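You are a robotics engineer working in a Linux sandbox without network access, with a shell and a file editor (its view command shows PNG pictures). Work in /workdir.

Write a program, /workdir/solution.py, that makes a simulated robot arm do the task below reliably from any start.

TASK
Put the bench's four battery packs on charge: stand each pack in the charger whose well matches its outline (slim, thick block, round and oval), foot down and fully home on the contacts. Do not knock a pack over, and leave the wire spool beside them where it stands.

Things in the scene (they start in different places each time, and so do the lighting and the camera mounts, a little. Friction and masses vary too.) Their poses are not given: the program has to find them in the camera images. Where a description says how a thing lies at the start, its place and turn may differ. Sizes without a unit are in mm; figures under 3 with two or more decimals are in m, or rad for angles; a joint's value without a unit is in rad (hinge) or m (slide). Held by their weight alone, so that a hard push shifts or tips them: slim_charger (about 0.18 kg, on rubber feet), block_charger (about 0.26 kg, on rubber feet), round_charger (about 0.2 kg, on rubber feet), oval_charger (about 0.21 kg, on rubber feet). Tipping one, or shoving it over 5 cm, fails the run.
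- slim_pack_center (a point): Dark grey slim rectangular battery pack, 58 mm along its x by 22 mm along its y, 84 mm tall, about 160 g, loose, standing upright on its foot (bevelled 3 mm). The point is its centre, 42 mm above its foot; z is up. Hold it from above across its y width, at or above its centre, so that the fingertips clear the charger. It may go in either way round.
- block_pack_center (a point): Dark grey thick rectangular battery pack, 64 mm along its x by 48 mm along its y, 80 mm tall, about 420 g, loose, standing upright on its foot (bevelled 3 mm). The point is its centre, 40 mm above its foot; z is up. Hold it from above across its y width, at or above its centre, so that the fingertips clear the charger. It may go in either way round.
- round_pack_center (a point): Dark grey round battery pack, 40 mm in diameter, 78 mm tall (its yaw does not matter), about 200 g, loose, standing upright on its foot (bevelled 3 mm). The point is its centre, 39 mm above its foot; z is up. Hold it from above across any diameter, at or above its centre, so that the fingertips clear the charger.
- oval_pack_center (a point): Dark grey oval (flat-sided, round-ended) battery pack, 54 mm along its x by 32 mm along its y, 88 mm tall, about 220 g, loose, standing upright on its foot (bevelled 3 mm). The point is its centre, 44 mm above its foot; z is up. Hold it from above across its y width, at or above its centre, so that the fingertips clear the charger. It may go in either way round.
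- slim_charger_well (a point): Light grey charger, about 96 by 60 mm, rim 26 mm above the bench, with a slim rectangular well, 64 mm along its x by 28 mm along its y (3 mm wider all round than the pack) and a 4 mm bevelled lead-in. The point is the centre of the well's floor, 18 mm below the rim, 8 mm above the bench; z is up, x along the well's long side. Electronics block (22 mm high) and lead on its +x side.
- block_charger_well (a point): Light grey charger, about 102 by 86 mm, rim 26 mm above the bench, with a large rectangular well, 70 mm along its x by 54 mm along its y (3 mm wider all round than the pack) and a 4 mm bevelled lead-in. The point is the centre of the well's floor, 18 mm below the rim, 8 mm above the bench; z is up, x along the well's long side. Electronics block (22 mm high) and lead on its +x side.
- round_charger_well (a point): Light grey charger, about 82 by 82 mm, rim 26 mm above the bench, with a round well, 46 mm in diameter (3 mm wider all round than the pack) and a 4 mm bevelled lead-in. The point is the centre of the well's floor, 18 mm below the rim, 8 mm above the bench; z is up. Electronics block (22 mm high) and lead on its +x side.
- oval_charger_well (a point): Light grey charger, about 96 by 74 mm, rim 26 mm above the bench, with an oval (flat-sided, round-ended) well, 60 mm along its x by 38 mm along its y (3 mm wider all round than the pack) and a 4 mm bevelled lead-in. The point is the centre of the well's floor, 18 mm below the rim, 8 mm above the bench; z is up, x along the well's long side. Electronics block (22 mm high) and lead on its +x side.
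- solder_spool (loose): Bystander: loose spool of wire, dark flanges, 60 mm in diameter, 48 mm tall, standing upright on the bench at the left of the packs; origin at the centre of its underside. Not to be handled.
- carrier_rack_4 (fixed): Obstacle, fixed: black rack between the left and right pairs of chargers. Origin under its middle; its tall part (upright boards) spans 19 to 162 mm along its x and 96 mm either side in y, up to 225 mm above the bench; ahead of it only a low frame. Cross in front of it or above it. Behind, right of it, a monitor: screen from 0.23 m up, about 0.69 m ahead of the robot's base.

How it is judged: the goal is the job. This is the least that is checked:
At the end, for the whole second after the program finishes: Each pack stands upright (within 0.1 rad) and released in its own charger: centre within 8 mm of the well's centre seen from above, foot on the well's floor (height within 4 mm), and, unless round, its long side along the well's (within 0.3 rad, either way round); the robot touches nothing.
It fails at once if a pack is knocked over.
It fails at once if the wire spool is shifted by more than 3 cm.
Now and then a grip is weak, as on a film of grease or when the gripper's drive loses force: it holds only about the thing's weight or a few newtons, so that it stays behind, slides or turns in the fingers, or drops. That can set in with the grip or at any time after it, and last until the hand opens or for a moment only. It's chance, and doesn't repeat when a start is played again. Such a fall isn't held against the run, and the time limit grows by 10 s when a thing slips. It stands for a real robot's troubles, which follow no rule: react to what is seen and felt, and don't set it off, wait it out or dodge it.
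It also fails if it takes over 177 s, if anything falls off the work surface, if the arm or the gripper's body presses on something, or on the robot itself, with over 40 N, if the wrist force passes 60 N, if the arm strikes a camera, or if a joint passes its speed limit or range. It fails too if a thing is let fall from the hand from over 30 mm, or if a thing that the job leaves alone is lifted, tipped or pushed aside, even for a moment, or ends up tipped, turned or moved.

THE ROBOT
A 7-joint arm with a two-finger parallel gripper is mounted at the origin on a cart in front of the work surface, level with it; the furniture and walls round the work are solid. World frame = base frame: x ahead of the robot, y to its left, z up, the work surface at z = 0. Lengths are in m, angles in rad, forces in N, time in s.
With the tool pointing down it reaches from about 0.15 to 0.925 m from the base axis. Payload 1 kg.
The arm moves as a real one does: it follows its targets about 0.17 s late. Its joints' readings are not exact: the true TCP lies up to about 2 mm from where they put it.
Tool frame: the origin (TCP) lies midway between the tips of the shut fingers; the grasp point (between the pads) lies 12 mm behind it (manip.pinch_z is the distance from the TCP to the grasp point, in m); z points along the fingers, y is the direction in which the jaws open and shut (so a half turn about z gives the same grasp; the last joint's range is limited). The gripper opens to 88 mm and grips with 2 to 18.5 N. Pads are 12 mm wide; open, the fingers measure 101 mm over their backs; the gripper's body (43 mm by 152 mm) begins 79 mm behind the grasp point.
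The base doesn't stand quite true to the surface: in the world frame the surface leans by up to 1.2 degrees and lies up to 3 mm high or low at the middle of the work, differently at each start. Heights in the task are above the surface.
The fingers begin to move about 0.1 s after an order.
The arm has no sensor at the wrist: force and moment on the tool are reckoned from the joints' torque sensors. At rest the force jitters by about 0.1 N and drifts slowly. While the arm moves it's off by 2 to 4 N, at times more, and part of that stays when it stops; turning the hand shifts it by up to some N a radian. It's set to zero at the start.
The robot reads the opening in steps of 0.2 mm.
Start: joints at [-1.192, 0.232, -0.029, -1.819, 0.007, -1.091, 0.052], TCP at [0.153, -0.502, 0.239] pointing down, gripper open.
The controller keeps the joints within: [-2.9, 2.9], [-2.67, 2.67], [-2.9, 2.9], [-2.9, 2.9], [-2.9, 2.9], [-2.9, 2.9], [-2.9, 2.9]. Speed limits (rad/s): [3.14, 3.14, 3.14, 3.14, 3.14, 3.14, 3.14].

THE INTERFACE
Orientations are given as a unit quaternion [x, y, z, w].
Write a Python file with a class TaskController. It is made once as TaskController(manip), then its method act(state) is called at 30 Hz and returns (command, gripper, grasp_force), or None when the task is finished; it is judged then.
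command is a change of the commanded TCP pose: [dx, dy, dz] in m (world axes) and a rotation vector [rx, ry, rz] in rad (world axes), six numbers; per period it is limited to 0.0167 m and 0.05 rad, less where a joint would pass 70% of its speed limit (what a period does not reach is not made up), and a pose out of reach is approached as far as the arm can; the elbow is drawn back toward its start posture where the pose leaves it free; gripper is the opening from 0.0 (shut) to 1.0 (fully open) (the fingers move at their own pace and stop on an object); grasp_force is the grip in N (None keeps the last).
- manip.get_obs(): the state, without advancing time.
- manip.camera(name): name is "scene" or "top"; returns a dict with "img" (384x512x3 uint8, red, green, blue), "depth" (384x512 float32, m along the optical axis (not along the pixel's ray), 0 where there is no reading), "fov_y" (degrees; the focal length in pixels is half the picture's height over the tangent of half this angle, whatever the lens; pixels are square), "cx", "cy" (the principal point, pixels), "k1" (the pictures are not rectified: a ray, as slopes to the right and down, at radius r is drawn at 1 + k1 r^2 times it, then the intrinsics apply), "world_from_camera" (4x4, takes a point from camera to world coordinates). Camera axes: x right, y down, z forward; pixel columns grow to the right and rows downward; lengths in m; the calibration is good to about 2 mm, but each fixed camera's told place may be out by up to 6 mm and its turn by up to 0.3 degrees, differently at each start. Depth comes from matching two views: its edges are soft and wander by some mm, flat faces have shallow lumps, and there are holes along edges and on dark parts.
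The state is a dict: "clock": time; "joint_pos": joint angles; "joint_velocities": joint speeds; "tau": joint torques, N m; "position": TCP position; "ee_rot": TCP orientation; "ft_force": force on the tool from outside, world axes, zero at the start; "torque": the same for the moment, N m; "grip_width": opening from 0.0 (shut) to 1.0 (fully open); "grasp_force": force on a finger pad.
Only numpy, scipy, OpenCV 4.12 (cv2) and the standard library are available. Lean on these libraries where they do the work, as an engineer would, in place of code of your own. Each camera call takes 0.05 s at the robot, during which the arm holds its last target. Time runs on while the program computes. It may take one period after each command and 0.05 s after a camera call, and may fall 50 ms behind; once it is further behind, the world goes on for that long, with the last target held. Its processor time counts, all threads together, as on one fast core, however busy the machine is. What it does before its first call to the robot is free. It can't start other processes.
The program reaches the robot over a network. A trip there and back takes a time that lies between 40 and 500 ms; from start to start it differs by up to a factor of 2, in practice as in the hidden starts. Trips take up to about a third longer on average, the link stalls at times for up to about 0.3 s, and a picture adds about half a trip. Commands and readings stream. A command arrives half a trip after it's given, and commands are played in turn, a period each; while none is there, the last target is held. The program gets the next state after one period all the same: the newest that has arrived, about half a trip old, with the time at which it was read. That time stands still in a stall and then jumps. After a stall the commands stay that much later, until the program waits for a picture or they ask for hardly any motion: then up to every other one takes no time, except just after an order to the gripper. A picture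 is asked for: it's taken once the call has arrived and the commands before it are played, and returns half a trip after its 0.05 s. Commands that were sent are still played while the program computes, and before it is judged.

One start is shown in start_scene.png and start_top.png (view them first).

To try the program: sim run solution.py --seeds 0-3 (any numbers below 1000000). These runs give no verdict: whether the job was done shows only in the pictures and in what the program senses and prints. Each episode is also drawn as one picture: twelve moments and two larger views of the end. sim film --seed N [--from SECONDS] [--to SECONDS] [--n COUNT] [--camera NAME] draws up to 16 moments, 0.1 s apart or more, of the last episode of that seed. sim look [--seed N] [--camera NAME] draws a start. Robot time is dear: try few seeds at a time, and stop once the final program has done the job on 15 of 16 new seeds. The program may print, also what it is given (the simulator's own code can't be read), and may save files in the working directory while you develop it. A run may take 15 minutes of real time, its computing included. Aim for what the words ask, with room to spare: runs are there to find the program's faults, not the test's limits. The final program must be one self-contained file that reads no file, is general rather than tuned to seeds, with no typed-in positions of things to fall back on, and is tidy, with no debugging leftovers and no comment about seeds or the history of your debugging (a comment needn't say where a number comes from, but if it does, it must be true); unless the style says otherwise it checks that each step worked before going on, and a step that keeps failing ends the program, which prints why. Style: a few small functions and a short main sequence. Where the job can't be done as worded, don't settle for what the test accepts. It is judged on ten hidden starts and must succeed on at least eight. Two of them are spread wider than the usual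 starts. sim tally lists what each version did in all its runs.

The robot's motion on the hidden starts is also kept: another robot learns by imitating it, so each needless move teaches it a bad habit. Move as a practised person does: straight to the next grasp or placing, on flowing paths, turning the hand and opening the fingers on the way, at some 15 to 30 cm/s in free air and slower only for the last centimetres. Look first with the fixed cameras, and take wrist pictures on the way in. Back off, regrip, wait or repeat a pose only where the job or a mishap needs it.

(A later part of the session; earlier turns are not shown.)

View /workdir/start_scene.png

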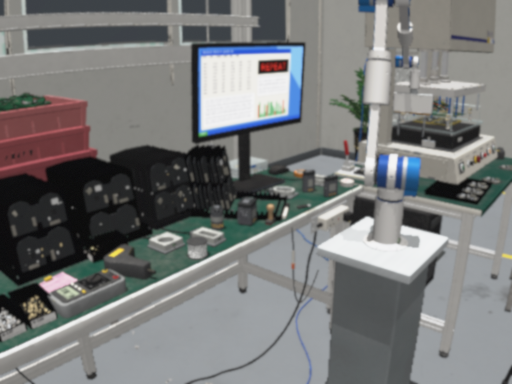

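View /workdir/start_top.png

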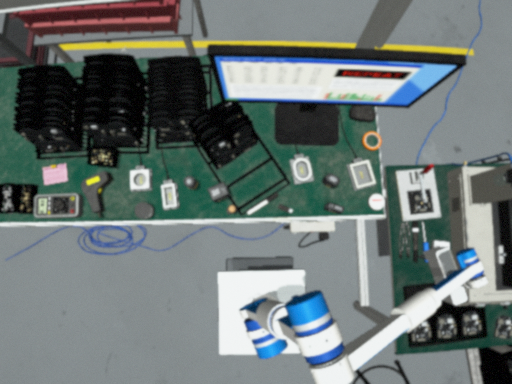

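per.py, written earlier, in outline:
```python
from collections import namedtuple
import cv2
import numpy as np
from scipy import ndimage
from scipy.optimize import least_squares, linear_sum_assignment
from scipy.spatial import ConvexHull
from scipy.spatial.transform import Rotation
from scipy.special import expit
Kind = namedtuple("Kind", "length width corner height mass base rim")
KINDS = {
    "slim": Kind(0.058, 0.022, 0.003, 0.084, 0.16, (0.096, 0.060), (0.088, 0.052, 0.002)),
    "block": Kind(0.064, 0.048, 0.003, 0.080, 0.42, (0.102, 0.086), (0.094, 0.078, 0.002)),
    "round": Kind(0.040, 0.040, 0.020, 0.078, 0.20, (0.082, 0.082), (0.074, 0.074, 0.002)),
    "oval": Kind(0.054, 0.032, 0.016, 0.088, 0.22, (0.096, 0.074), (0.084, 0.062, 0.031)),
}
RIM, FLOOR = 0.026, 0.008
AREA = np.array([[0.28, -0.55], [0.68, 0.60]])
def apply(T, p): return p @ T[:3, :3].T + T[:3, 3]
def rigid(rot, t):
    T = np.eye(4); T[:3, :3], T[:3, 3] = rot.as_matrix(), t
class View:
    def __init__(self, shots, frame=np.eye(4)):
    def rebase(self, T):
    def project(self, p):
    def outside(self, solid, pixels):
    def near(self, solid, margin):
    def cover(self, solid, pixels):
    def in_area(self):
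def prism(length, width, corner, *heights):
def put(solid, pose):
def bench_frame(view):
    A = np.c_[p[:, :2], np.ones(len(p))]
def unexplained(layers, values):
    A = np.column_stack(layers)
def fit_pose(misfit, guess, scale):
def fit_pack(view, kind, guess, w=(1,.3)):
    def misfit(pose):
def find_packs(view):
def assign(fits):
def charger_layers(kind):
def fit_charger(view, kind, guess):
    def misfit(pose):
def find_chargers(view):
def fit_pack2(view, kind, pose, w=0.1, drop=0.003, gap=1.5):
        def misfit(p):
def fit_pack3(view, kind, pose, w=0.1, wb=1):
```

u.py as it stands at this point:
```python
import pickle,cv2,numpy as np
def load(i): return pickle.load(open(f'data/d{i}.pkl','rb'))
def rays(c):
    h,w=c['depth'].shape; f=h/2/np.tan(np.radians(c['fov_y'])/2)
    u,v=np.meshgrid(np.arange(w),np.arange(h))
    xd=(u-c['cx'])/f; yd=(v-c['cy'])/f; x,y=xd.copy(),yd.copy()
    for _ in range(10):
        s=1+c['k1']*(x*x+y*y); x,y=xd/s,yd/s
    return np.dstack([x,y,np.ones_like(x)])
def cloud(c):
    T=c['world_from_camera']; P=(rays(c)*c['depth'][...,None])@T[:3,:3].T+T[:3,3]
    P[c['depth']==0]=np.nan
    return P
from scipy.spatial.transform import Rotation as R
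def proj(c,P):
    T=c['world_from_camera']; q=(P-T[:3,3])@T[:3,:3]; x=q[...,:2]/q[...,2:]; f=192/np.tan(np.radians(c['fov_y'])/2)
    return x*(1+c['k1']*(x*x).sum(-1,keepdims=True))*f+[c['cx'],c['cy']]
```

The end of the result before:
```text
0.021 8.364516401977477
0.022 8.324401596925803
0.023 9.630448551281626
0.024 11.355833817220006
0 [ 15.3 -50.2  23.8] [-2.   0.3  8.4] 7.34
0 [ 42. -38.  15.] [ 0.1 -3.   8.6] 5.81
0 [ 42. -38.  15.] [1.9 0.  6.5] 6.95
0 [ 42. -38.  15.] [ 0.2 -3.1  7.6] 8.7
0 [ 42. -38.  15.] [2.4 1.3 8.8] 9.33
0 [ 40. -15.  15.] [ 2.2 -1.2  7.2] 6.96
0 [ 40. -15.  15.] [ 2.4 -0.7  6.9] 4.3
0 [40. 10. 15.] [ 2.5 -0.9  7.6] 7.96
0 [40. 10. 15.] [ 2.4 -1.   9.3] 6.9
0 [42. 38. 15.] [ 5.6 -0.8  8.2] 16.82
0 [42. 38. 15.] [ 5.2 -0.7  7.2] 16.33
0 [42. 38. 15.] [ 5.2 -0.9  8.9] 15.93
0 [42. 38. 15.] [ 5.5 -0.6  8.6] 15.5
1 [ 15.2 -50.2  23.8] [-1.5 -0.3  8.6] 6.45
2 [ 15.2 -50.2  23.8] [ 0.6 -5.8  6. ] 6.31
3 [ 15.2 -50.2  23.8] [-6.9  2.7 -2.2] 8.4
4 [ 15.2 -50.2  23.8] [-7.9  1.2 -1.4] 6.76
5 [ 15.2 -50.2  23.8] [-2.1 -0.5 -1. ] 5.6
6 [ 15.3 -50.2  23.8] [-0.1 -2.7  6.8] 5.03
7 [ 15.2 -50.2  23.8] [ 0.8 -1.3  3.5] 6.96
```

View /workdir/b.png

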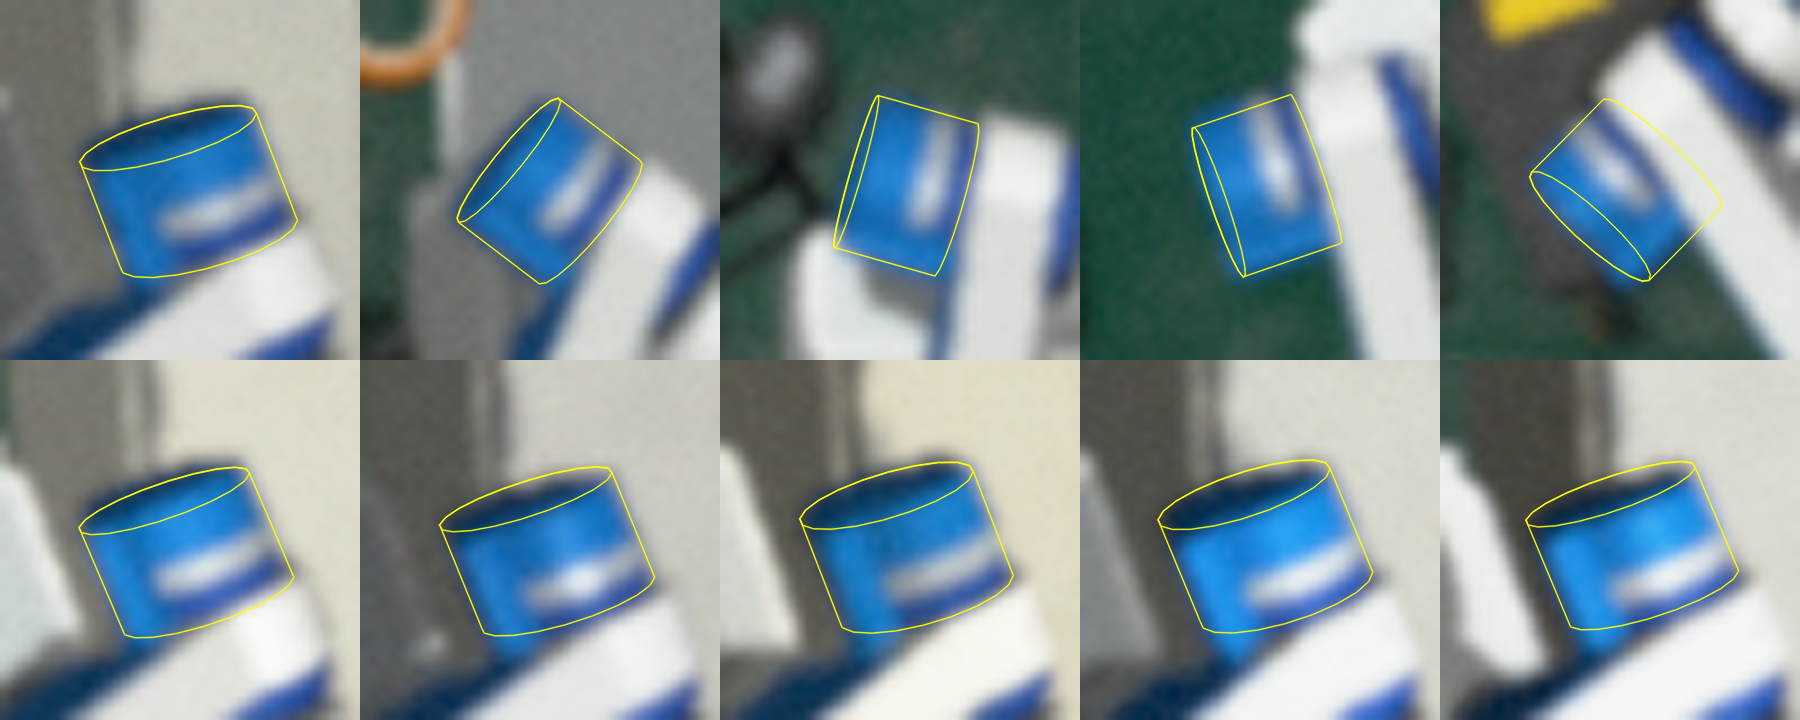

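```bash
cd /workdir; cat > cap.py <<'E'
from per import *
import pickle,glob,sys
from u import load
np.set_printoptions(precision=1,suppress=True,linewidth=170)
def wrist(o):
    return rigid(Rotation.from_quat(o['ee_rot'])*Rotation.from_rotvec([0,0,-o['joint_pos'][6]]),o['position'])
G0=np.array([22.5,-79,-63,-57,-50,-10.])
def cap_shift(view,o,G=G0,back=.284,full=False):
    r,y1,s0,s1,y0,sx=G*1e-3
    a=np.linspace(0,2*np.pi,20,endpoint=False)
    W=wrist(o)
    def drum(*ys,a=a): return apply(W,np.vstack([np.c_[r*np.sin(a),np.full(len(a),y),-r*np.cos(a)-back] for y in ys]))
    cap,face=drum(y0,y1),drum(y1)
    facing=(view.pose[:3,3]-face.mean(0))@W[:3,1]<0
    arcs=np.linspace(sx/r,1.6,4)
    stripe=[drum(s0,s1,a=np.linspace(*arcs[i:i+2],3)) for i in range(2)]
    blue=view.img[...,2]-view.img[...,0]
    px,at=view.near(cap,8)
    core=blue[at]>.7*blue[at].max()
    shift=np.r_[(view.points[at][core&view.valid[at]].mean(0)-drum(-.068).mean(0)-[0,0,.02])]
    for m in (3,3):
        px,at=view.near(cap+shift,m)
        if True:
            keep=view.outside(drum(s1+.002,y1-.02,a=a)*1+shift,px)<3 if facing else np.ones(len(px),bool)
            keep&=(px-view.project(drum(s1,a=np.zeros(1))[0]+shift))@np.diff(view.project(np.array([cap.mean(0),face.mean(0)])),axis=0)[0]>0
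        px=px[keep]; b=blue[at][keep]/blue[at].max()
        f=least_squares(lambda d:unexplained([np.ones(len(px))]+[view.cover(S+shift+np.r_[d*1e-3,0],px) for S in [cap]+stripe+[face]*int(facing)],b),np.zeros(2),loss='soft_l1',f_scale=.1,x_scale=3)
        shift=shift+np.r_[f.x*1e-3,0]
    px,at=view.near(drum(-.055,-.078)+shift,-3)
    Q=apply(np.linalg.inv(W),view.points[at][view.valid[at]]-shift)
    ray=(cap.mean(0)-view.pose[:3,3]); ray/=np.linalg.norm(ray)
    along=np.median(np.hypot(Q[:,0],Q[:,2]+back)-r)
    if full: return [S+shift for S in [cap,face]+stripe]
    return shift-ray*along,f.cost/len(px),cap.mean(0),W[:3,:3]
if __name__=='__main__':
  out,log=pickle.load(open('hand/h0.pkl','rb'))
  data=[(0,View([c]),o) for o,c,_ in out]+[(i,View([load(i)['top',0]]),load(i)['obs']) for i in range(1,8)]
  G=G0.copy(); F=lambda G:np.mean([cap_shift(v,o,G)[1] for _,v,o in data[::2]])*1e3
  best=F(G)
  for step in(1,1,1,.5,.5):
    for j in(0,2,3,5):
      for sg in(1,-1):
        H=G.copy();H[j]+=sg*step*(3 if j==5 else 1); c=F(H)
        if c<best: best,G=c,H;break
    print(G,best)
  for i,v,o in data:
    s,c,_,_=cap_shift(v,o,G); print(i,o['position']*100,s*1e3,round(c*1e3,2))
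  ims=[]
  for _,v,o in [data[i] for i in (0,1,5,7,9,13,14,15,16,17)]:
    SS=cap_shift(v,o,G,full=True)
    cc=v.project(SS[0].mean(0)).astype(int)-20
    im=cv2.resize(v.img[cc[1]:cc[1]+40,cc[0]:cc[0]+40,::-1].astype('u1'),None,fx=9,fy=9,interpolation=cv2.INTER_CUBIC)
    for S in SS: cv2.polylines(im,[cv2.convexHull(np.int32(((v.project(S)-cc+.5)*9-.5)*16))],True,(0,255,255),1,cv2.LINE_AA,4)
    ims.append(im)
  cv2.imwrite('b.png',np.vstack([np.hstack(ims[:5]),np.hstack(ims[5:])]))
  # reference: top-face outline of the gripper body, by image edges
  for i,v,o in data[:13]:
    T=rigid(Rotation.from_quat(o['ee_rot']),o['position']); g=cv2.GaussianBlur(v.img[...,0],(0,0),.5)
    ring=prism(.043,.152,.010,-.162); ring=np.vstack([np.linspace(a,b,max(2,int(np.linalg.norm(a-b)/.003)),endpoint=False) for a,b in zip(ring,np.roll(ring,-1,0))]); ring=ring[abs(ring[:,1])>.035]
    inn=ring-np.c_[ring[:,0],ring[:,1]-np.clip(ring[:,1],-.055,.055),0*ring[:,0]]/.0215*.003; outr=2*ring-inn
    S=lambda im,P:ndimage.map_coordinates(im,v.project(P).T[::-1],order=1)
    vis=S(np.where(v.valid,v.points[...,2],9),apply(T,outr))<o['position'][2]+.185
    sc=[(np.mean((S(g,apply(T,inn)+d)-S(g,apply(T,outr)+d))[vis]),d) for d in [np.array([x,y,8])*1e-3 for x in np.arange(-6,10,.5) for y in np.arange(-8,8,.5)]]
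    b=max(sc,key=lambda a:a[0]); print('body',o['position']*100,b[1]*1e3,round(b[0]),vis.sum())
E
OMP_NUM_THREADS=1 python3 cap.py
```

View /workdir/b.png

```text
[ 21.5 -79.  -62.  -58.  -50.  -13. ] 11.516448098745455
[ 21.5 -79.  -62.  -59.  -50.  -16. ] 9.935699275644712
[ 21.5 -79.  -63.  -60.  -50.  -16. ] 9.138759242718699
[ 21.5 -79.  -63.5 -60.5 -50.  -17.5] 8.56017157478852
[ 21.5 -79.  -64.  -61.  -50.  -17.5] 8.36782371379254
0 [ 15.3 -50.2  23.8] [-0.7  1.2  6. ] 7.32
0 [ 42. -38.  15.] [ 0.2 -1.7  6.7] 6.74
0 [ 42. -38.  15.] [ 0.2 -1.6  4.7] 6.41
0 [ 42. -38.  15.] [ 0.2 -1.9  5.5] 8.07
0 [ 42. -38.  15.] [ 0.  -1.5  7. ] 9.12
0 [ 40. -15.  15.] [ 1.7 -1.7  5.3] 13.65
0 [ 40. -15.  15.] [ 1.7 -1.1  5.3] 12.89
0 [40. 10. 15.] [ 2.3 -1.4  5.6] 12.52
0 [40. 10. 15.] [ 2.4 -1.6  7.3] 11.35
0 [42. 38. 15.] [ 6.  -1.4  6.2] 8.15
0 [42. 38. 15.] [ 5.7 -1.3  5.2] 8.28
0 [42. 38. 15.] [ 5.7 -1.5  6.9] 8.77
0 [42. 38. 15.] [ 5.9 -1.1  6.3] 8.69
1 [ 15.2 -50.2  23.8] [0.2 1.6 6.2] 8.05
2 [ 15.2 -50.2  23.8] [-1.4 -5.8  3.9] 6.15
3 [ 15.2 -50.2  23.8] [-6.4  3.  -4.3] 8.76
4 [ 15.2 -50.2  23.8] [-9.2  1.3 -3.5] 6.85
5 [ 15.2 -50.2  23.8] [-4.1 -0.6 -3. ] 6.92
6 [ 15.3 -50.2  23.8] [-1.5 -2.6  4.8] 6.61
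7 [ 15.2 -50.2  23.8] [-1.9 -1.6  1.6] 7.74
body [ 15.3 -50.2  23.8] [2.5 3.  8. ] 61 30
body [ 42. -38.  15.] [-6.  5.  8.] 2 4
body [ 42. -38.  15.] [2. 2. 8.] 56 46
body [ 42. -38.  15.] [-0.5  2.5  8. ] 65 43
body [ 42. -38.  15.] [4.  2.5 8. ] 49 26
body [ 40. -15.  15.] [1.  1.5 8. ] 99 29
body [ 40. -15.  15.] [ 9.5 -4.5  8. ] 73 10
body [40. 10. 15.] [4.5 3.  8. ] 106 9
body [40. 10. 15.] [4.  1.5 8. ] 128 10
body [42. 38. 15.] [ 6.5 -1.   8. ] 97 31
body [42. 38. 15.] [ 7. -3.  8.] 65 18
body [42. 38. 15.] [ 7. -1.  8.] 62 31
body [42. 38. 15.] [ 4.  -1.5  8. ] 61 35
```

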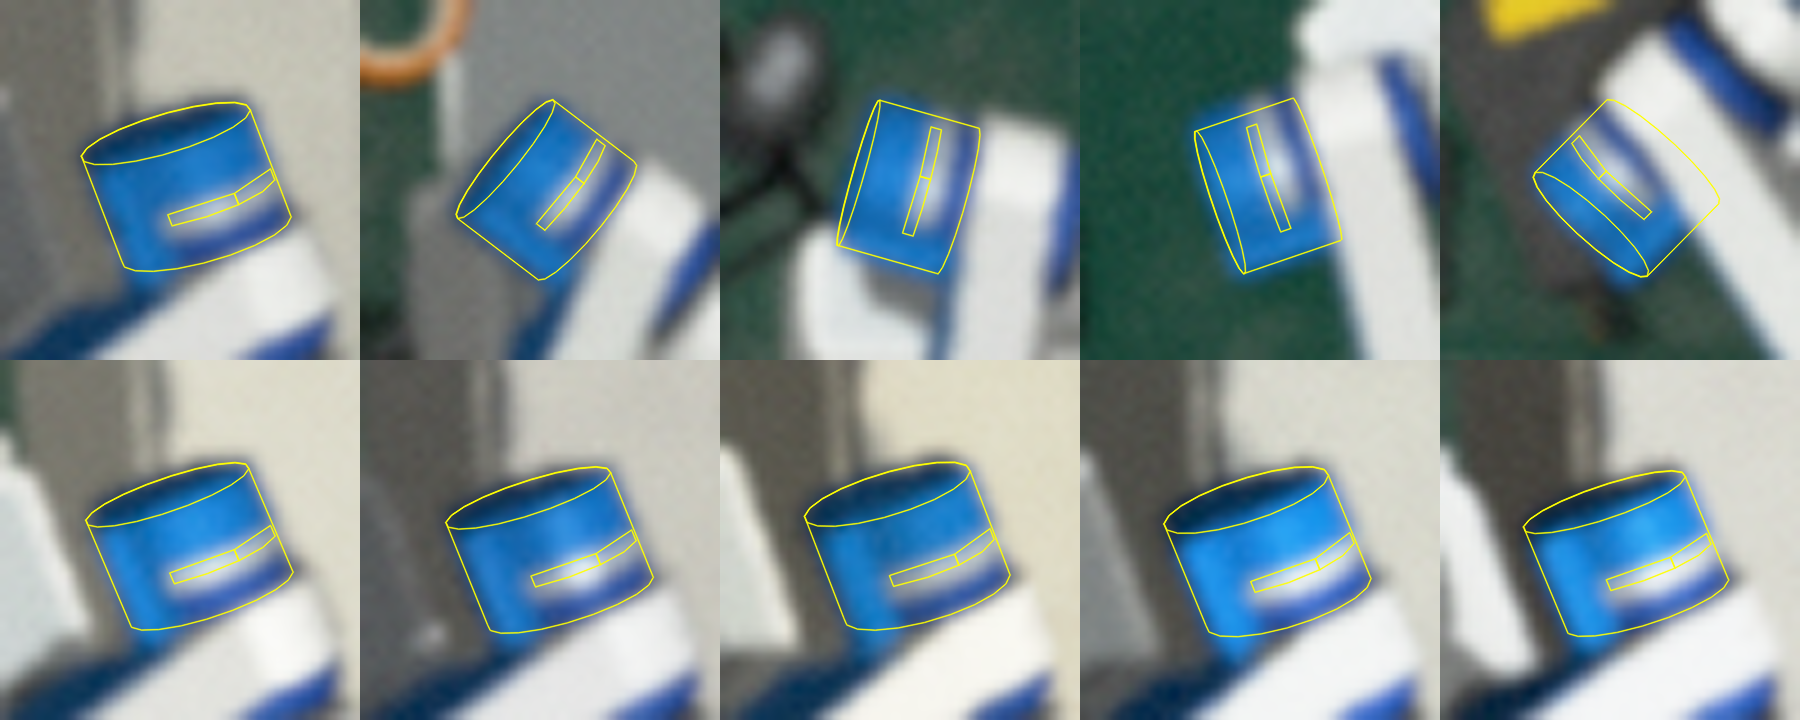

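```bash
cd /workdir; cat > solution.py <<'E'
"""Stand four battery packs in their chargers.

Packs and chargers are found in the top camera by fitting their outlines. The camera's mounting
error is measured on the blue cap of the robot's own wrist. Planning is done in the bench frame
(z = 0 on the mat); a flat pose is (x, y, yaw) and a hand pose is (x, y, z, yaw).
"""
from collections import namedtuple
from itertools import permutations, product

import cv2
import numpy as np
from scipy import ndimage
from scipy.optimize import least_squares, linear_sum_assignment
from scipy.spatial import ConvexHull
from scipy.spatial.transform import Rotation
from scipy.special import expit

# Outlines are (length, width, corner radius); the label's fourth figure is its offset along x.
Kind = namedtuple("Kind", "outline height mass label base rim")
KINDS = {
    "slim": Kind((.058, .022, .003), .084, .16, (.029, .015, .002, .010), (.096, .060, .002), (.088, .052, .002)),
    "block": Kind((.064, .048, .003), .080, .42, (.030, .024, .002, .010), (.102, .086, .002), (.094, .078, .002)),
    "round": Kind((.040, .040, .020), .078, .20, (.020, .020, .010, 0), (.082, .082, .002), (.074, .074, .002)),
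    "oval": Kind((.054, .032, .016), .088, .22, (.030, .018, .009, 0), (.096, .074, .002), (.084, .062, .031)),
}
RIM, FLOOR = 0.026, 0.008
AREA = np.array([[0.28, -0.58], [0.72, 0.62]])  # the part of the bench that is searched
CELL = 0.003                                    # grid of the maps over AREA

DT, SPEED, CREEP, ACCEL, TURN_RATE = 1 / 30, 0.28, 0.03, 0.7, 1.4
STROKE, GRIP, FINGER_GAP = 0.088, 18.5, 0.009
CAP_RADIUS, CAP_BACK = 0.0225, 0.284            # the wrist cap's axis lies this far behind the TCP
CAP_END, CAP_STRIPE, CAP_ROOT = -0.079, (-0.063, -0.057), -0.050
SENSOR_BACK = 0.175                             # the moment is least noisy about this point behind the TCP
ATTEMPTS = 4


class Mishap(Exception):
    """A step did not work; the pack has to be looked for again."""


class GiveUp(Exception):
    """The job cannot go on."""


# ---------------------------------------------------------------- geometry

def rigid(rotation, translation):
    return np.block([[rotation.as_matrix(), np.reshape(translation, (3, 1))], [0, 0, 0, 1]])


def apply(transform, points):
    return points @ transform[:3, :3].T + transform[:3, 3]


def prism(outline, *heights):
    """Corner points of a rounded rectangle at each of the heights."""
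    length, width, radius = outline
    arc = np.linspace(0, np.pi / 2, 6 if radius > 0.005 else 2)
    quarter = np.c_[length / 2 + radius * (np.cos(arc) - 1), width / 2 + radius * (np.sin(arc) - 1)]
    ring = np.vstack([quarter, quarter[::-1] * [-1, 1], -quarter, quarter[::-1] * [1, -1]])
    return np.vstack([np.c_[ring, np.full(len(ring), z)] for z in heights])


def put(solid, pose):
    c, s = np.cos(pose[2]), np.sin(pose[2])
    return solid @ [[c, s, 0], [-s, c, 0], [0, 0, 1]] + [pose[0], pose[1], 0]


def grown(outline, margin):
    length, width, radius = outline
    return length + 2 * margin, width + 2 * margin, radius + margin * (radius > 0.005)


# ---------------------------------------------------------------- perception

class View:
    """One or more pictures from a camera, averaged, with their 3-D points in a chosen frame."""

    def __init__(self, shots, frame=np.eye(4)):
        shot, depths = shots[0], np.array([s["depth"] for s in shots])
        depth = depths.sum(0) / np.maximum((depths > 0).sum(0), 1)
        self.img = np.mean([s["img"] for s in shots], axis=0, dtype=np.float32)
        self.focal = len(depth) / 2 / np.tan(np.radians(shot["fov_y"]) / 2)
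        self.centre, self.k1 = np.array([shot["cx"], shot["cy"]]), shot["k1"]
        self.pose = np.linalg.inv(frame) @ shot["world_from_camera"]
        self.pixels = np.dstack(np.indices(depth.shape)[::-1])
        drawn = slope = (self.pixels - self.centre) / self.focal
        for _ in range(4):
            slope = drawn / (1 + self.k1 * (slope[..., :1] ** 2 + slope[..., 1:] ** 2))
        self.points = apply(self.pose, np.dstack([slope * depth[..., None], depth]))
        self.valid = depth > 0
        self.in_area = self.valid & ((self.points[..., :2] > AREA[0]) & (self.points[..., :2] < AREA[1])).all(-1)
        self.height = cv2.medianBlur(np.float32(self.points[..., 2] * self.valid), 3)

    def project(self, points):
        local = (points - self.pose[:3, 3]) @ self.pose[:3, :3]
        slope = local[..., :2] / local[..., 2:]
        return slope * (1 + self.k1 * (slope ** 2).sum(-1, keepdims=True)) * self.focal + self.centre

    def outside(self, solid, pixels):
        """How far, in pixels, each pixel lies outside a convex solid's silhouette."""
        edges = ConvexHull(self.project(solid)).equations
        return (pixels @ edges[:, :2].T + edges[:, 2]).max(-1)

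    def cover(self, solid, pixels):
        """The share of each pixel that the solid covers, blur included."""
        return expit(-2 * self.outside(solid, pixels))

    def near(self, solid, margin):
        """The pixels within a margin of the silhouette, as coordinates and as an index."""
        corners = self.project(solid)
        (u0, v0), (u1, v1) = np.maximum([corners.min(0) - margin, corners.max(0) + margin + 2], 0).astype(int)
        pixels = self.pixels[v0:v1, u0:u1].reshape(-1, 2)
        pixels = pixels[self.outside(solid, pixels) < margin]
        return pixels, tuple(pixels.T[::-1])


def unexplained(layers, values):
    """What is left of the pixel values when each layer is given its best shade."""
    basis = np.column_stack(layers)
    return values - basis @ np.linalg.lstsq(basis, values, rcond=None)[0]


def refine(misfit, guess, unit=(0.001, 0.001, 0.03)):
    fit = least_squares(lambda step: misfit(guess + step * unit), np.zeros(len(guess)),
                        loss="soft_l1", f_scale=0.08, x_scale=3, ftol=1e-3, max_nfev=12)
    return guess + fit.x * unit, fit.cost / len(fit.fun)


def bench_frame(view):
    """The plane of the green mat, in the view's frame."""
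    mat = view.in_area & (view.img[..., 1] > 1.3 * view.img[..., 0] + 3) & (abs(view.height) < 0.04)
    x, y, z = view.points[mat][::5].T
    a, b, c = least_squares(lambda k: k[0] * x + k[1] * y + k[2] - z, np.zeros(3), loss="cauchy", f_scale=0.003).x
    return rigid(Rotation.from_rotvec([b, -a, 0]), [0, 0, c])


def fit_pack(view, kind, pose):
    """Fit silhouette, top face and label to the picture, against the background around them."""
    shoulder = kind.height - 0.004
    layers = [prism(kind.outline, 0.002, shoulder), prism(kind.outline, shoulder)]
    layers += [prism(kind.label[:3], kind.height) + [x, 0, 0] for x in {kind.label[3], -kind.label[3]}]
    for _ in range(2):
        pixels, at = view.near(put(layers[0], pose), 4)
        red, green, blue = view.img[at].T / (0.5 * np.median(view.img[at][:, 1]))
        colour = np.c_[np.maximum(green - red, 0), blue]
        clear = view.outside(put(layers[0], pose), pixels) > 1.5
        weight = np.exp(-((pixels[:, None] - pixels[clear]) ** 2).sum(-1) / 4) + 1e-12
        weight /= weight.sum(1, keepdims=True)
        behind = weight @ colour[clear]
        trust = 1 / (1 + np.maximum(behind[:, 1] - 2, 0) ** 2 * 4)
        tall = expit((view.height[at] - kind.height + 0.012) / 0.004)

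        def misfit(trial):
            cover = [view.cover(put(layer, trial), pixels) for layer in layers]
            tint, shade = (colour - behind * (1 - cover[0][:, None])).T * trust
            return np.r_[tint, unexplained(cover * trust, shade), 0.3 * (cover[1] - tall)]

        pose, cost = refine(misfit, pose)
    return pose, cost


def find_packs(view, names):
    """Poses of the named packs that are seen standing: blobs of their height, told apart by size."""
    labels, _ = ndimage.label(view.height > 0.062)
    guesses, sizes = [], []
    for i, box in enumerate(ndimage.find_objects(labels), 1):
        blob = labels[box] == i
        points = view.points[box][blob & view.in_area[box]]
        if 50 < len(points) < 450 and len(points) > 0.7 * blob.sum():
            top = np.percentile(points[:, 2], 70)
            spread, axes = np.linalg.eigh(np.cov(points[:, :2].T))
            guesses.append(np.r_[points[:, :2].mean(0), np.arctan2(axes[1, 1], axes[0, 1])])
            sizes.append(np.r_[3.6 * np.sqrt(spread[::-1]), top + 0.002])
    wanted = np.array([KINDS[name].outline[:2] + (KINDS[name].height,) for name in names])
    error = np.linalg.norm((wanted[:, None] - np.reshape(sizes, (-1, 3))) * [1, 1, 1.5], axis=2)
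    return {names[i]: fit_pack(view, KINDS[names[i]], guesses[j])[0]
            for i, j in zip(*linear_sum_assignment(error)) if error[i, j] < 0.018}


def charger_layers(kind):
    """Base plate, top of the rim, mouth of the well and outer wall."""
    return [prism(kind.base, 0.002, FLOOR), prism(kind.rim, RIM),
            prism(grown(kind.outline, 0.006), RIM), prism(kind.rim, FLOOR, RIM)]


def fit_charger(view, kind, pose):
    pixels, at = view.near(put(prism((0.104, 0.088, 0.002), 0, RIM), pose), 2)
    grey = view.img[at][:, 2] / np.percentile(view.img[at][:, 2], 95)
    layers = charger_layers(kind)
    return refine(lambda trial: unexplained(
        [np.ones(len(pixels))] + [view.cover(put(layer, trial), pixels) for layer in layers], grey), pose)


def charger_pattern(kind, yaw, half):
    pattern = np.zeros((2 * half + 1,) * 2, np.float32)
    for layer, shade in zip(charger_layers(kind), (0.5, 1, 0.6)):
        corners = put(layer, (0, 0, yaw))[:, 1::-1] / CELL + half
        cv2.fillConvexPoly(pattern, cv2.convexHull(np.int32(corners * 16)), shade, shift=4)
    return cv2.GaussianBlur(pattern, (0, 0), 1)


def find_chargers(view):
    """Poses of the wells: match patterns on a plan view at rim height, then fit the best spots."""
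    half, yaws = 22, np.radians(np.arange(-90, 90, 10))
    x, y = np.meshgrid(*[np.arange(a - half * CELL, b + half * CELL, CELL) for a, b in AREA.T], indexing="ij")
    source = np.float32(view.project(np.dstack([x, y, np.full_like(x, RIM)])))
    plan = cv2.remap(view.img.min(2) * (abs(view.height - 0.01) < 0.035), source, None, cv2.INTER_LINEAR)
    scores = np.array([[cv2.matchTemplate(plan, charger_pattern(kind, yaw, half), cv2.TM_CCOEFF_NORMED)
                        for yaw in yaws] for kind in KINDS.values()])
    best = scores.max((0, 1))
    spots = np.argwhere((best == ndimage.maximum_filter(best, 31)) & (best > 0.7))
    spots = sorted(spots, key=lambda spot: -best[tuple(spot)])[:len(KINDS)]
    fits = [[fit_charger(view, kind, np.r_[AREA[0] + CELL * np.array([i, j]), yaws[score[:, i, j].argmax()]])
             for i, j in spots] for kind, score in zip(KINDS.values(), scores)]
    pairs = zip(*linear_sum_assignment([[cost for _, cost in row] for row in fits]))
    return {list(KINDS)[i]: fits[i][j][0] for i, j in pairs}


def sight_wrist(view, state):
    """Where the joints put the wrist cap and how far from there the camera sees it; None if unseen."""
    wrist = rigid(Rotation.from_quat(state["ee_rot"]) * Rotation.from_rotvec([0, 0, -state["joint_pos"][6]]),
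                  state["position"])

    def drum(*stations, arc=np.linspace(0, 2 * np.pi, 20, endpoint=False)):
        return apply(wrist, np.array([[CAP_RADIUS * np.sin(a), y, -CAP_RADIUS * np.cos(a) - CAP_BACK]
                                      for y in stations for a in arc]))

    cap, end = drum(CAP_ROOT, CAP_END), drum(CAP_END)
    layers = [cap] + [drum(*CAP_STRIPE, arc=np.linspace(a, a + 0.7, 3)) for a in (-0.5, 0.2)]
    if (view.pose[:3, 3] - end.mean(0)) @ wrist[:3, 1] < 0:
        layers.append(end)
    blue = view.img[..., 2] - view.img[..., 0]
    _, at = view.near(cap, 8)
    core = (blue[at] > max(0.7 * blue[at].max(initial=0), 50)) & view.valid[at]
    if core.sum() < 20:
        return None
    shift = np.median(view.points[at][core], axis=0) - drum(-0.069, arc=[0])[0]
    outward = view.project(end.mean(0)) - view.project(cap.mean(0))
    for _ in range(2):
        pixels, at = view.near(cap + shift, 3)
        free = (pixels - view.project(drum(CAP_STRIPE[1], arc=[0])[0] + shift)) @ outward > 0
        pixels, tint = pixels[free], blue[at][free] / blue[at].max()
        shift[:2], _ = refine(lambda xy: unexplained(
            [np.ones(len(pixels))] + [view.cover(s + np.r_[xy, shift[2]], pixels) for s in layers], tint),
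            shift[:2], 0.001)
    _, at = view.near(cap + shift, -3)
    x, _, z = apply(np.linalg.inv(wrist), view.points[at][view.valid[at]] - shift).T
    ray = view.pose[:3, 3] - cap.mean(0)
    shift += ray / np.linalg.norm(ray) * np.median(np.hypot(x, z + CAP_BACK) - CAP_RADIUS)
    return (cap.mean(0), shift) if np.linalg.norm(shift) < 0.025 else None


def camera_correction(sightings, camera):
    """The small rigid motion that best undoes the sighted shifts, within the mount's tolerances."""
    def motion(k):
        turn = Rotation.from_rotvec(k[3:] * np.radians(0.15))
        return rigid(turn, k[:3] * 0.004 + camera - turn.apply(camera))

    def misfit(k):
        return np.concatenate([k] + [(apply(motion(k), at + shift) - at) / 0.001 for at, shift in sightings])

    return motion(least_squares(misfit, np.zeros(6)).x)


# ---------------------------------------------------------------- planning

def cells(points):
    size = np.int32((AREA[1] - AREA[0]) / CELL)
    return tuple(np.moveaxis(np.clip(np.int32((points[..., :2] - AREA[0]) / CELL), 0, size), -1, 0))


def height_map(view, packs):
    """Heights of everything on the bench but the packs."""
    keep = view.in_area & (abs(view.height - view.points[..., 2]) < 0.01)
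    for name, pose in packs.items():
        keep[view.near(put(prism(KINDS[name].outline, 0, KINDS[name].height), pose), 3)[1]] = False
    heights = np.zeros(np.add(cells(AREA[1]), 1), np.float32)
    np.maximum.at(heights, cells(view.points[keep]), view.points[keep][:, 2])
    return cv2.morphologyEx(heights, cv2.MORPH_CLOSE, np.ones((5, 5)))


def obstacles(fixed, packs, margin):
    """The height map with the packs drawn in and everything widened by the margin."""
    heights = fixed.copy()
    for name, pose in packs.items():
        ring = np.column_stack(cells(put(prism(KINDS[name].outline, 0), pose))[::-1])
        cv2.fillConvexPoly(heights, cv2.convexHull(ring), KINDS[name].height + FLOOR)
    return cv2.dilate(heights, cv2.getStructuringElement(cv2.MORPH_ELLIPSE, (2 * round(margin / CELL) + 1,) * 2))


def hand_points(opening, load=None):
    """Points on the underside of the hand, and of its load, relative to the TCP."""
    body = [(x, y, 0.09) for x in (-0.022, 0, 0.022) for y in np.linspace(-0.076, 0.076, 11)]
    fingers = [(x, side * (opening / 2 + y), 0) for x in (-0.006, 0.006) for y in (0, 0.008) for side in (-1, 1)]
    return np.vstack([body, fingers] + ([] if load is None else [load]))


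def headroom(heights, points, poses):
    """Least height of the points above the map, for each hand pose."""
    turned = np.exp(1j * poses[:, 3:]) * (points[:, 0] + 1j * points[:, 1])
    under = heights[cells(np.dstack([turned.real, turned.imag]) + poses[:, None, :2])]
    return (poses[:, 2:3] + points[:, 2] - under).min(1)


def arch(start, goal, rise, drop, bow):
    """A rounded path up to height rise, across (bowed toward the robot) and down from height drop."""
    share = np.linspace(0, 1, 21)[:, None]
    across = start + share * (goal - start)
    across[:, 0] -= bow * np.sin(np.pi * share[:, 0])
    across[:, 2] = np.linspace(rise, drop, 21)
    corners = np.vstack([start, across, goal])
    along = np.r_[0, np.cumsum(np.linalg.norm(np.diff(corners, axis=0) * [1, 1, 1, 0.05], axis=1))]
    even = np.linspace(0, along[-1], int(along[-1] / 0.004) + 2)
    path = np.column_stack([np.interp(even, along, column) for column in corners.T])
    path = np.pad(path, ((20, 20), (0, 0)), "reflect", reflect_type="odd")
    return ndimage.gaussian_filter1d(path, 4, axis=0)[20:-20]


def plan(start, goal, heights, points, clearance):
    """The shortest arch that keeps clear of the obstacles wherever it is not moving straight up or down."""
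    span = np.linalg.norm(goal[:2] - start[:2])
    steps = np.arange(0, 0.22, 0.025)
    options = product(start[2] + steps, goal[2] + 0.025 + steps, (0, 0.04, 0.08, 0.13))
    for option in sorted(options, key=lambda o: o[0] + o[1] + np.linalg.norm([span, o[0] - o[1], 2.5 * o[2]])):
        path = arch(start, goal, *option)
        aside = np.min([np.linalg.norm((path - end) * [1, 1, 0, 0.03], axis=1) for end in (start, goal)], axis=0)
        if (headroom(heights, points, path[aside > 0.003]) > clearance).all():
            return path
    raise GiveUp("no free path")


def timed(path, end_speed=0.0):
    """The path sampled once a period, slowing for bends, turns of the hand and both ends."""
    steps = np.diff(path, axis=0)
    length = np.maximum(np.linalg.norm(steps[:, :3], axis=1), abs(steps[:, 3]) * SPEED / TURN_RATE) + 1e-9
    along = np.r_[0, np.cumsum(length)]
    bend = np.linalg.norm(np.gradient(np.gradient(path[:, :3], along, axis=0), along, axis=0), axis=1)
    limit = np.minimum(SPEED ** 2, 1.5 * ACCEL / (bend + 1e-6))
    limit[[0, -1]] = 0, end_speed ** 2
    speed = np.sqrt((limit + 2 * ACCEL * abs(along[:, None] - along)).min(1))
    clock = np.r_[0, np.cumsum(2 * length / (speed[1:] + speed[:-1]))]
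    ticks = np.linspace(0, clock[-1], int(clock[-1] / DT) + 2)[1:]
    return np.column_stack([np.interp(ticks, clock, column) for column in path.T])


def choose_turns(name, pack, well, hand, heights, height):
    """Hand yaws for picking and placing: clear of obstacles, within joint 7's range, least turning."""
    step = np.pi / 12 if name == "round" else np.pi
    points = hand_points(KINDS[name].outline[1] + 2 * FINGER_GAP)

    def choices(pose):
        yaws = pose[2] + np.arange(-3 * np.pi, 3 * np.pi, step)
        yaws = yaws[abs(yaws - np.arctan2(pose[1], pose[0])) < 2.3]
        room = headroom(heights, points, np.array([[*pose[:2], height, yaw] for yaw in yaws]))
        return zip(yaws, 100 * np.maximum(-room, 0))

    return min((abs(a - hand[3]) + 1.2 * abs(b - a) + tight_a + tight_b, a, b)
               for (a, tight_a), (b, tight_b) in product(choices(pack), list(choices(well))))[1:]


def next_pack(names, packs, wells, hand):
    """The first pack of the order with the least empty travel."""
    def travel(order):
        stops = [hand] + [wells[name] for name in order]
        return sum(np.linalg.norm(packs[name][:2] - stop[:2]) for name, stop in zip(order, stops))

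    return min(permutations(names), key=travel)[0]


# ---------------------------------------------------------------- the robot

class Robot:
    """Moves the hand in the bench frame. Methods that take time are generators of commands."""

    def __init__(self, manip):
        self.manip, self.state = manip, manip.get_obs()
        self.position, self.rotation = np.array(self.state["position"]), Rotation.from_quat(self.state["ee_rot"])
        self.opening, self.holding = STROKE, None
        self.sightings, self.seen_bench, self.bench = [], None, None

    def look(self, count=1):
        """Take top pictures with the arm at rest, and refine the camera's calibration with them."""
        shots = [self.manip.camera("top") for _ in range(count)]
        view, self.state = View(shots), self.manip.get_obs()
        if self.seen_bench is None:
            self.seen_bench = bench_frame(view)
        self.sightings += filter(None, [sight_wrist(view, self.state)])
        self.bench = camera_correction(self.sightings, view.pose[:3, 3]) @ self.seen_bench
        return View(shots, self.seen_bench)

    def pose(self):
        """The commanded hand pose; its yaw is unwrapped about the arm's direction."""
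        x, y, z = apply(np.linalg.inv(self.bench), self.position)
        axis = self.bench[:3, :3].T @ self.rotation.apply([1, 0, 0])
        return np.array([x, y, z, np.arctan2(y, x) + np.angle(complex(*axis[:2]) / complex(x, y))])

    def felt(self):
        """Measured TCP height, and the force on the hand with its sideways part taken from the moment."""
        force = self.state["ft_force"]
        moment = self.state["torque"] - np.cross([0, 0, SENSOR_BACK], force)
        height = apply(np.linalg.inv(self.bench), self.state["position"])[2]
        return height, np.r_[np.array([-moment[1], moment[0]]) / (SENSOR_BACK + 0.04), force[2]]

    def step(self, pose=None):
        """One period toward a hand pose, or at rest."""
        command = np.zeros(6)
        if pose is not None:
            rotation = Rotation.from_matrix(self.bench[:3, :3]) * Rotation.from_euler("xz", [np.pi, pose[3]])
            turn = (rotation * self.rotation.inv()).as_rotvec()
            turn *= min(1, 0.049 / (np.linalg.norm(turn) + 1e-9))
            command = np.r_[apply(self.bench, pose[:3]) - self.position, turn]
            self.position, self.rotation = self.position + command[:3], Rotation.from_rotvec(turn) * self.rotation
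        self.state = yield command, self.opening / STROKE, GRIP
        if self.holding and not self.grips(self.holding):
            name, self.holding = self.holding, None
            raise Mishap(f"the {name} pack slipped out of the hand")

    def grips(self, name):
        return abs(self.state["grip_width"] * STROKE - KINDS[name].outline[1]) < 0.005

    def wait(self, seconds):
        for _ in range(round(seconds / DT)):
            yield from self.step()

    def follow(self, path, end_speed=0.0, opening=None):
        """Follow a path, setting the fingers' opening half way."""
        poses = timed(path, end_speed)
        for i, pose in enumerate(poses):
            if opening is not None and i == len(poses) // 2:
                self.opening = opening
            yield from self.step(pose)

    def shift(self, offset):
        yield from self.follow(np.linspace(self.pose(), self.pose() + np.r_[offset, 0], 20))

    def move_fingers(self, start, end):
        for self.opening in np.linspace(start, end, int(abs(end - start) / 0.003) + 2)[1:]:
            yield from self.step()


# ---------------------------------------------------------------- the job

def pick(robot, name, pack, hand, heights):
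    """Grip a pack; returns how far along the hand's x axis its centre sits."""
    width = KINDS[name].outline[1]
    opening = width + 2 * FINGER_GAP
    points = np.vstack([hand_points(opening), hand_points(robot.opening)])
    yield from robot.follow(plan(robot.pose(), hand, heights, points, 0.012), opening=opening)
    yield from robot.wait(0.1)
    yield from robot.move_fingers(opening, width - 0.004)
    robot.opening = 0
    yield from robot.step()
    robot.look()
    for _ in range(30):
        if robot.grips(name) and robot.state["grasp_force"] > 1:
            robot.holding = name
            return (pack[:2] - robot.pose()[:2]) @ [np.cos(hand[3]), np.sin(hand[3])]
        yield from robot.step()
    raise Mishap(f"the fingers did not close on the {name} pack")


def press(robot, name, seat):
    """Lower the pack until it meets something; returns the height left above the seat and the force."""
    pose, forces = robot.pose(), []
    while pose[2] > seat - 0.008:
        pose[2] -= DT * np.clip(3 * (pose[2] - seat), CREEP / 3, CREEP)
        yield from robot.step(pose)
        height, force = robot.felt()
        forces.append(force)
        push = force - np.median(forces[-30:-3] or forces, axis=0)
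        if push[2] > 3:
            return height - seat, push
    return robot.felt()[0] - seat, np.zeros(3)


def place(robot, name, hand, heights):
    """Carry the held pack to the hand pose that seats it, and let go."""
    kind = KINDS[name]
    load = prism(kind.outline, FLOOR - hand[2])
    above = hand + [0, 0, RIM - FLOOR + 0.008, 0]
    yield from robot.follow(plan(robot.pose(), above, heights, hand_points(kind.outline[1], load), 0.02), CREEP)
    for _ in range(ATTEMPTS):
        left, push = yield from press(robot, name, hand[2])
        print(name, "left", round(left * 1e3, 1), push.round(1))
        if left < 0.005:
            break
        yield from robot.shift(np.r_[0.003 * push[:2] / np.linalg.norm(push[:2]), hand[2] + left + 0.004 - robot.pose()[2]])
    else:
        raise GiveUp(f"the {name} pack does not go into its well")
    robot.holding = None
    yield from robot.move_fingers(kind.outline[1], kind.outline[1] + 2 * FINGER_GAP)
    robot.look()


def job(robot):
    view = robot.look(2)
    packs, wells = find_packs(view, list(KINDS)), find_chargers(view)
    if len(packs) + len(wells) < 2 * len(KINDS):
        raise GiveUp(f"only found packs {list(packs)} and chargers {list(wells)}")
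    fixed, todo = height_map(view, packs), list(KINDS)
    while todo:
        name = next_pack(todo, packs, wells, robot.pose())
        height = KINDS[name].height / 2 + 0.008 - robot.manip.pinch_z
        others = obstacles(fixed, {n: p for n, p in packs.items() if n != name}, 0.015)
        pick_yaw, place_yaw = choose_turns(name, packs[name], wells[name], robot.pose(), others, height)
        offset = yield from pick(robot, name, packs[name], np.r_[packs[name][:2], height, pick_yaw], obstacles(fixed, packs, 0.015))
        seat = put(np.array([-offset, 0, robot.pose()[2] + FLOOR]), np.r_[wells[name][:2], place_yaw])
        yield from place(robot, name, np.r_[seat, place_yaw], others)
        packs[name] = wells[name]
        todo.remove(name)
    yield from robot.shift([0, 0, 0.09])


class TaskController:
    def __init__(self, manip):
        self.robot = Robot(manip)
        self.script, self.started = job(self.robot), False

    def act(self, state):
        try:
            command, self.started = self.script.send(state if self.started else None), True
            return command
        except StopIteration:
            return None
        except (GiveUp, Mishap) as reason:
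            print("Stopped:", reason)
            return None
E
cat > hook.py <<'E'

import pickle as _pk, os as _os, time as _t
class _M:
    def __init__(s,m,L): s.m=m; s.pinch_z=m.pinch_z; s.L=L
    def get_obs(s): return s.m.get_obs()
    def camera(s,n):
        c=s.m.camera(n); s.L['shots'].append((n,c,s.m.get_obs())); return c
_TC=TaskController
class TaskController(_TC):
    def __init__(s,m):
        s.L={'shots':[],'log':[]}; s.m=m; super().__init__(_M(m,s.L)); s.tail=None
    def act(s,st):
        if s.tail is None:
            try: c=super().act(st)
            except Exception:
                import traceback; print(traceback.format_exc()); c=None
            s.L['log'].append((st,c,s.robot.position.copy(),s.robot.holding,s.robot.bench))
            if c is not None: return c
            print('end',round(st['clock'],1)); s.tail=s.away()
        c=next(s.tail,None)
        if c is None:
            s.L['final']=[s.m.camera('top') for _ in range(2)]; s.L['final_scene']=s.m.camera('scene'); s.L['seen']=s.robot.seen_bench; s.L['sight']=s.robot.sightings
            key=round(s.L['shots'][0][1]['world_from_camera'][0,3]*1e6)
            _pk.dump(s.L,open(f'/workdir/runs/r{len(_os.listdir("/workdir/runs")):03d}_{key}.pkl','wb'))
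        return c
    def away(s):
        p=s.robot.position; o=s.robot.opening/STROKE
        for d,n in(([0,0,max(.2-p[2],0)],12),([.24-p[0],0,0],30),([0,0,0],12)):
            for _ in range(n): yield np.r_[np.array(d)/n,0,0,0],o,GRIP
E
cat > off.py <<'E'
from solution import *
from u import load
import time
np.set_printoptions(precision=1,suppress=True,linewidth=170)
import per
for i in range(8):
    d=load(i); sh=[d['top',k] for k in range(2)]; t=time.process_time()
    v=View(sh); B=bench_frame(v); s=sight_wrist(v,d['obs']); v=View(sh,B)
    P=find_packs(v,list(KINDS)); C=find_chargers(v); H=height_map(v,P); print(i,len(P),len(C),s[1]*1e3,time.process_time()-t)
    if i==3: print(P['oval']*[1e3,1e3,57])
    for n in P:
        O=obstacles(H,{m:p for m,p in P.items() if m!=n},.015); h=KINDS[n].height/2-.004
        a,b=choose_turns(n,P[n],C[n],np.array([0,0,0,-1.]),O,h); t=time.process_time()
        st,go=np.r_[P[n][:2],h,a],np.r_[C[n][:2],h+.034,b]
        path=plan(st,go,O,hand_points(KINDS[n].outline[1],prism(KINDS[n].outline,-h)),.02)
        t=time.process_time()-t
        free=[max([m for m in range(0,60,3) if headroom(obstacles(H,{m:p for m,p in P.items() if m!=n},m/1e3),hand_points(KINDS[n].outline[1]+.018),q[None])[0]>0]+[-1]) for q in (st,go-[0,0,.026,0])]
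        print('  ',n,round(t,3),'maxz',path[:,2].max().round(3),'T',round(len(timed(path))/30,1),'free',free)
    if i==0: cv2.imwrite('a.png',cv2.resize(cv2.applyColorMap(np.uint8(np.clip(obstacles(H,P,0)*1000,0,255)),cv2.COLORMAP_TURBO)[::-1,::-1],None,fx=4,fy=4))
E
mkdir -p runs; OMP_NUM_THREADS=1 python3 off.py
```

View /workdir/a.png

```text
0 4 4 [0.7 0.5 4.3] 0.49768616499999996
   slim 0.004 maxz 0.096 T 1.5 free [57, 39]
   block 0.012 maxz 0.119 T 3.1 free [21, 36]
   round 0.041 maxz 0.19 T 4.1 free [57, 42]
   oval 0.003 maxz 0.098 T 1.7 free [57, 57]
1 4 4 [1.5 0.8 4.5] 0.501753611
   slim 0.003 maxz 0.095 T 1.5 free [48, 57]
   block 0.01 maxz 0.119 T 3.8 free [45, 48]
   round 0.016 maxz 0.158 T 2.1 free [51, 30]
   oval 0.031 maxz 0.163 T 3.2 free [54, 57]
2 4 4 [-0.3 -6.2  2.7] 0.46981436200000015
   slim 0.004 maxz 0.096 T 2.0 free [36, 57]
   block 0.015 maxz 0.159 T 2.0 free [21, 51]
   round 0.046 maxz 0.159 T 4.1 free [42, 57]
   oval 0.002 maxz 0.097 T 2.0 free [57, 57]
3 4 4 [-5.4  2.8 -5.2] 0.5276920509999998
[ 484.2 -413.2  160.9]
   slim 0.003 maxz 0.095 T 1.5 free [57, 57]
   block 0.002 maxz 0.093 T 1.4 free [57, 57]
   round 0.015 maxz 0.157 T 2.0 free [48, 42]
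   oval 0.002 maxz 0.097 T 1.2 free [57, 57]
4 4 4 [-8.1  0.8 -4.6] 0.433964268
   slim 0.008 maxz 0.112 T 3.5 free [57, 57]
   block 0.029 maxz 0.167 T 3.6 free [57, 57]
   round 0.027 maxz 0.158 T 3.2 free [57, 54]
   oval 0.009 maxz 0.098 T 2.6 free [48, 57]
5 4 4 [-3.1 -0.9 -4. ] 0.4618515799999994
   slim 0.028 maxz 0.192 T 3.1 free [57, 18]
   block 0.006 maxz 0.109 T 2.1 free [57, 57]
   round 0.024 maxz 0.093 T 2.4 free [57, 57]
   oval 0.003 maxz 0.097 T 1.3 free [57, 57]
6 4 4 [-0.6 -2.6  4.1] 0.4313048539999995
   slim 0.002 maxz 0.095 T 1.3 free [57, 57]
   block 0.002 maxz 0.093 T 1.4 free [57, 57]
   round 0.003 maxz 0.107 T 1.4 free [57, 51]
   oval 0.003 maxz 0.098 T 1.7 free [45, 54]
7 4 4 [-0.4 -1.8  0.6] 0.4626336319999993
   slim 0.003 maxz 0.11 T 1.5 free [18, 57]
   block 0.003 maxz 0.093 T 1.2 free [45, 36]
   round 0.021 maxz 0.18 T 2.5 free [48, 48]
   oval 0.04 maxz 0.172 T 3.9 free [18, 57]
```

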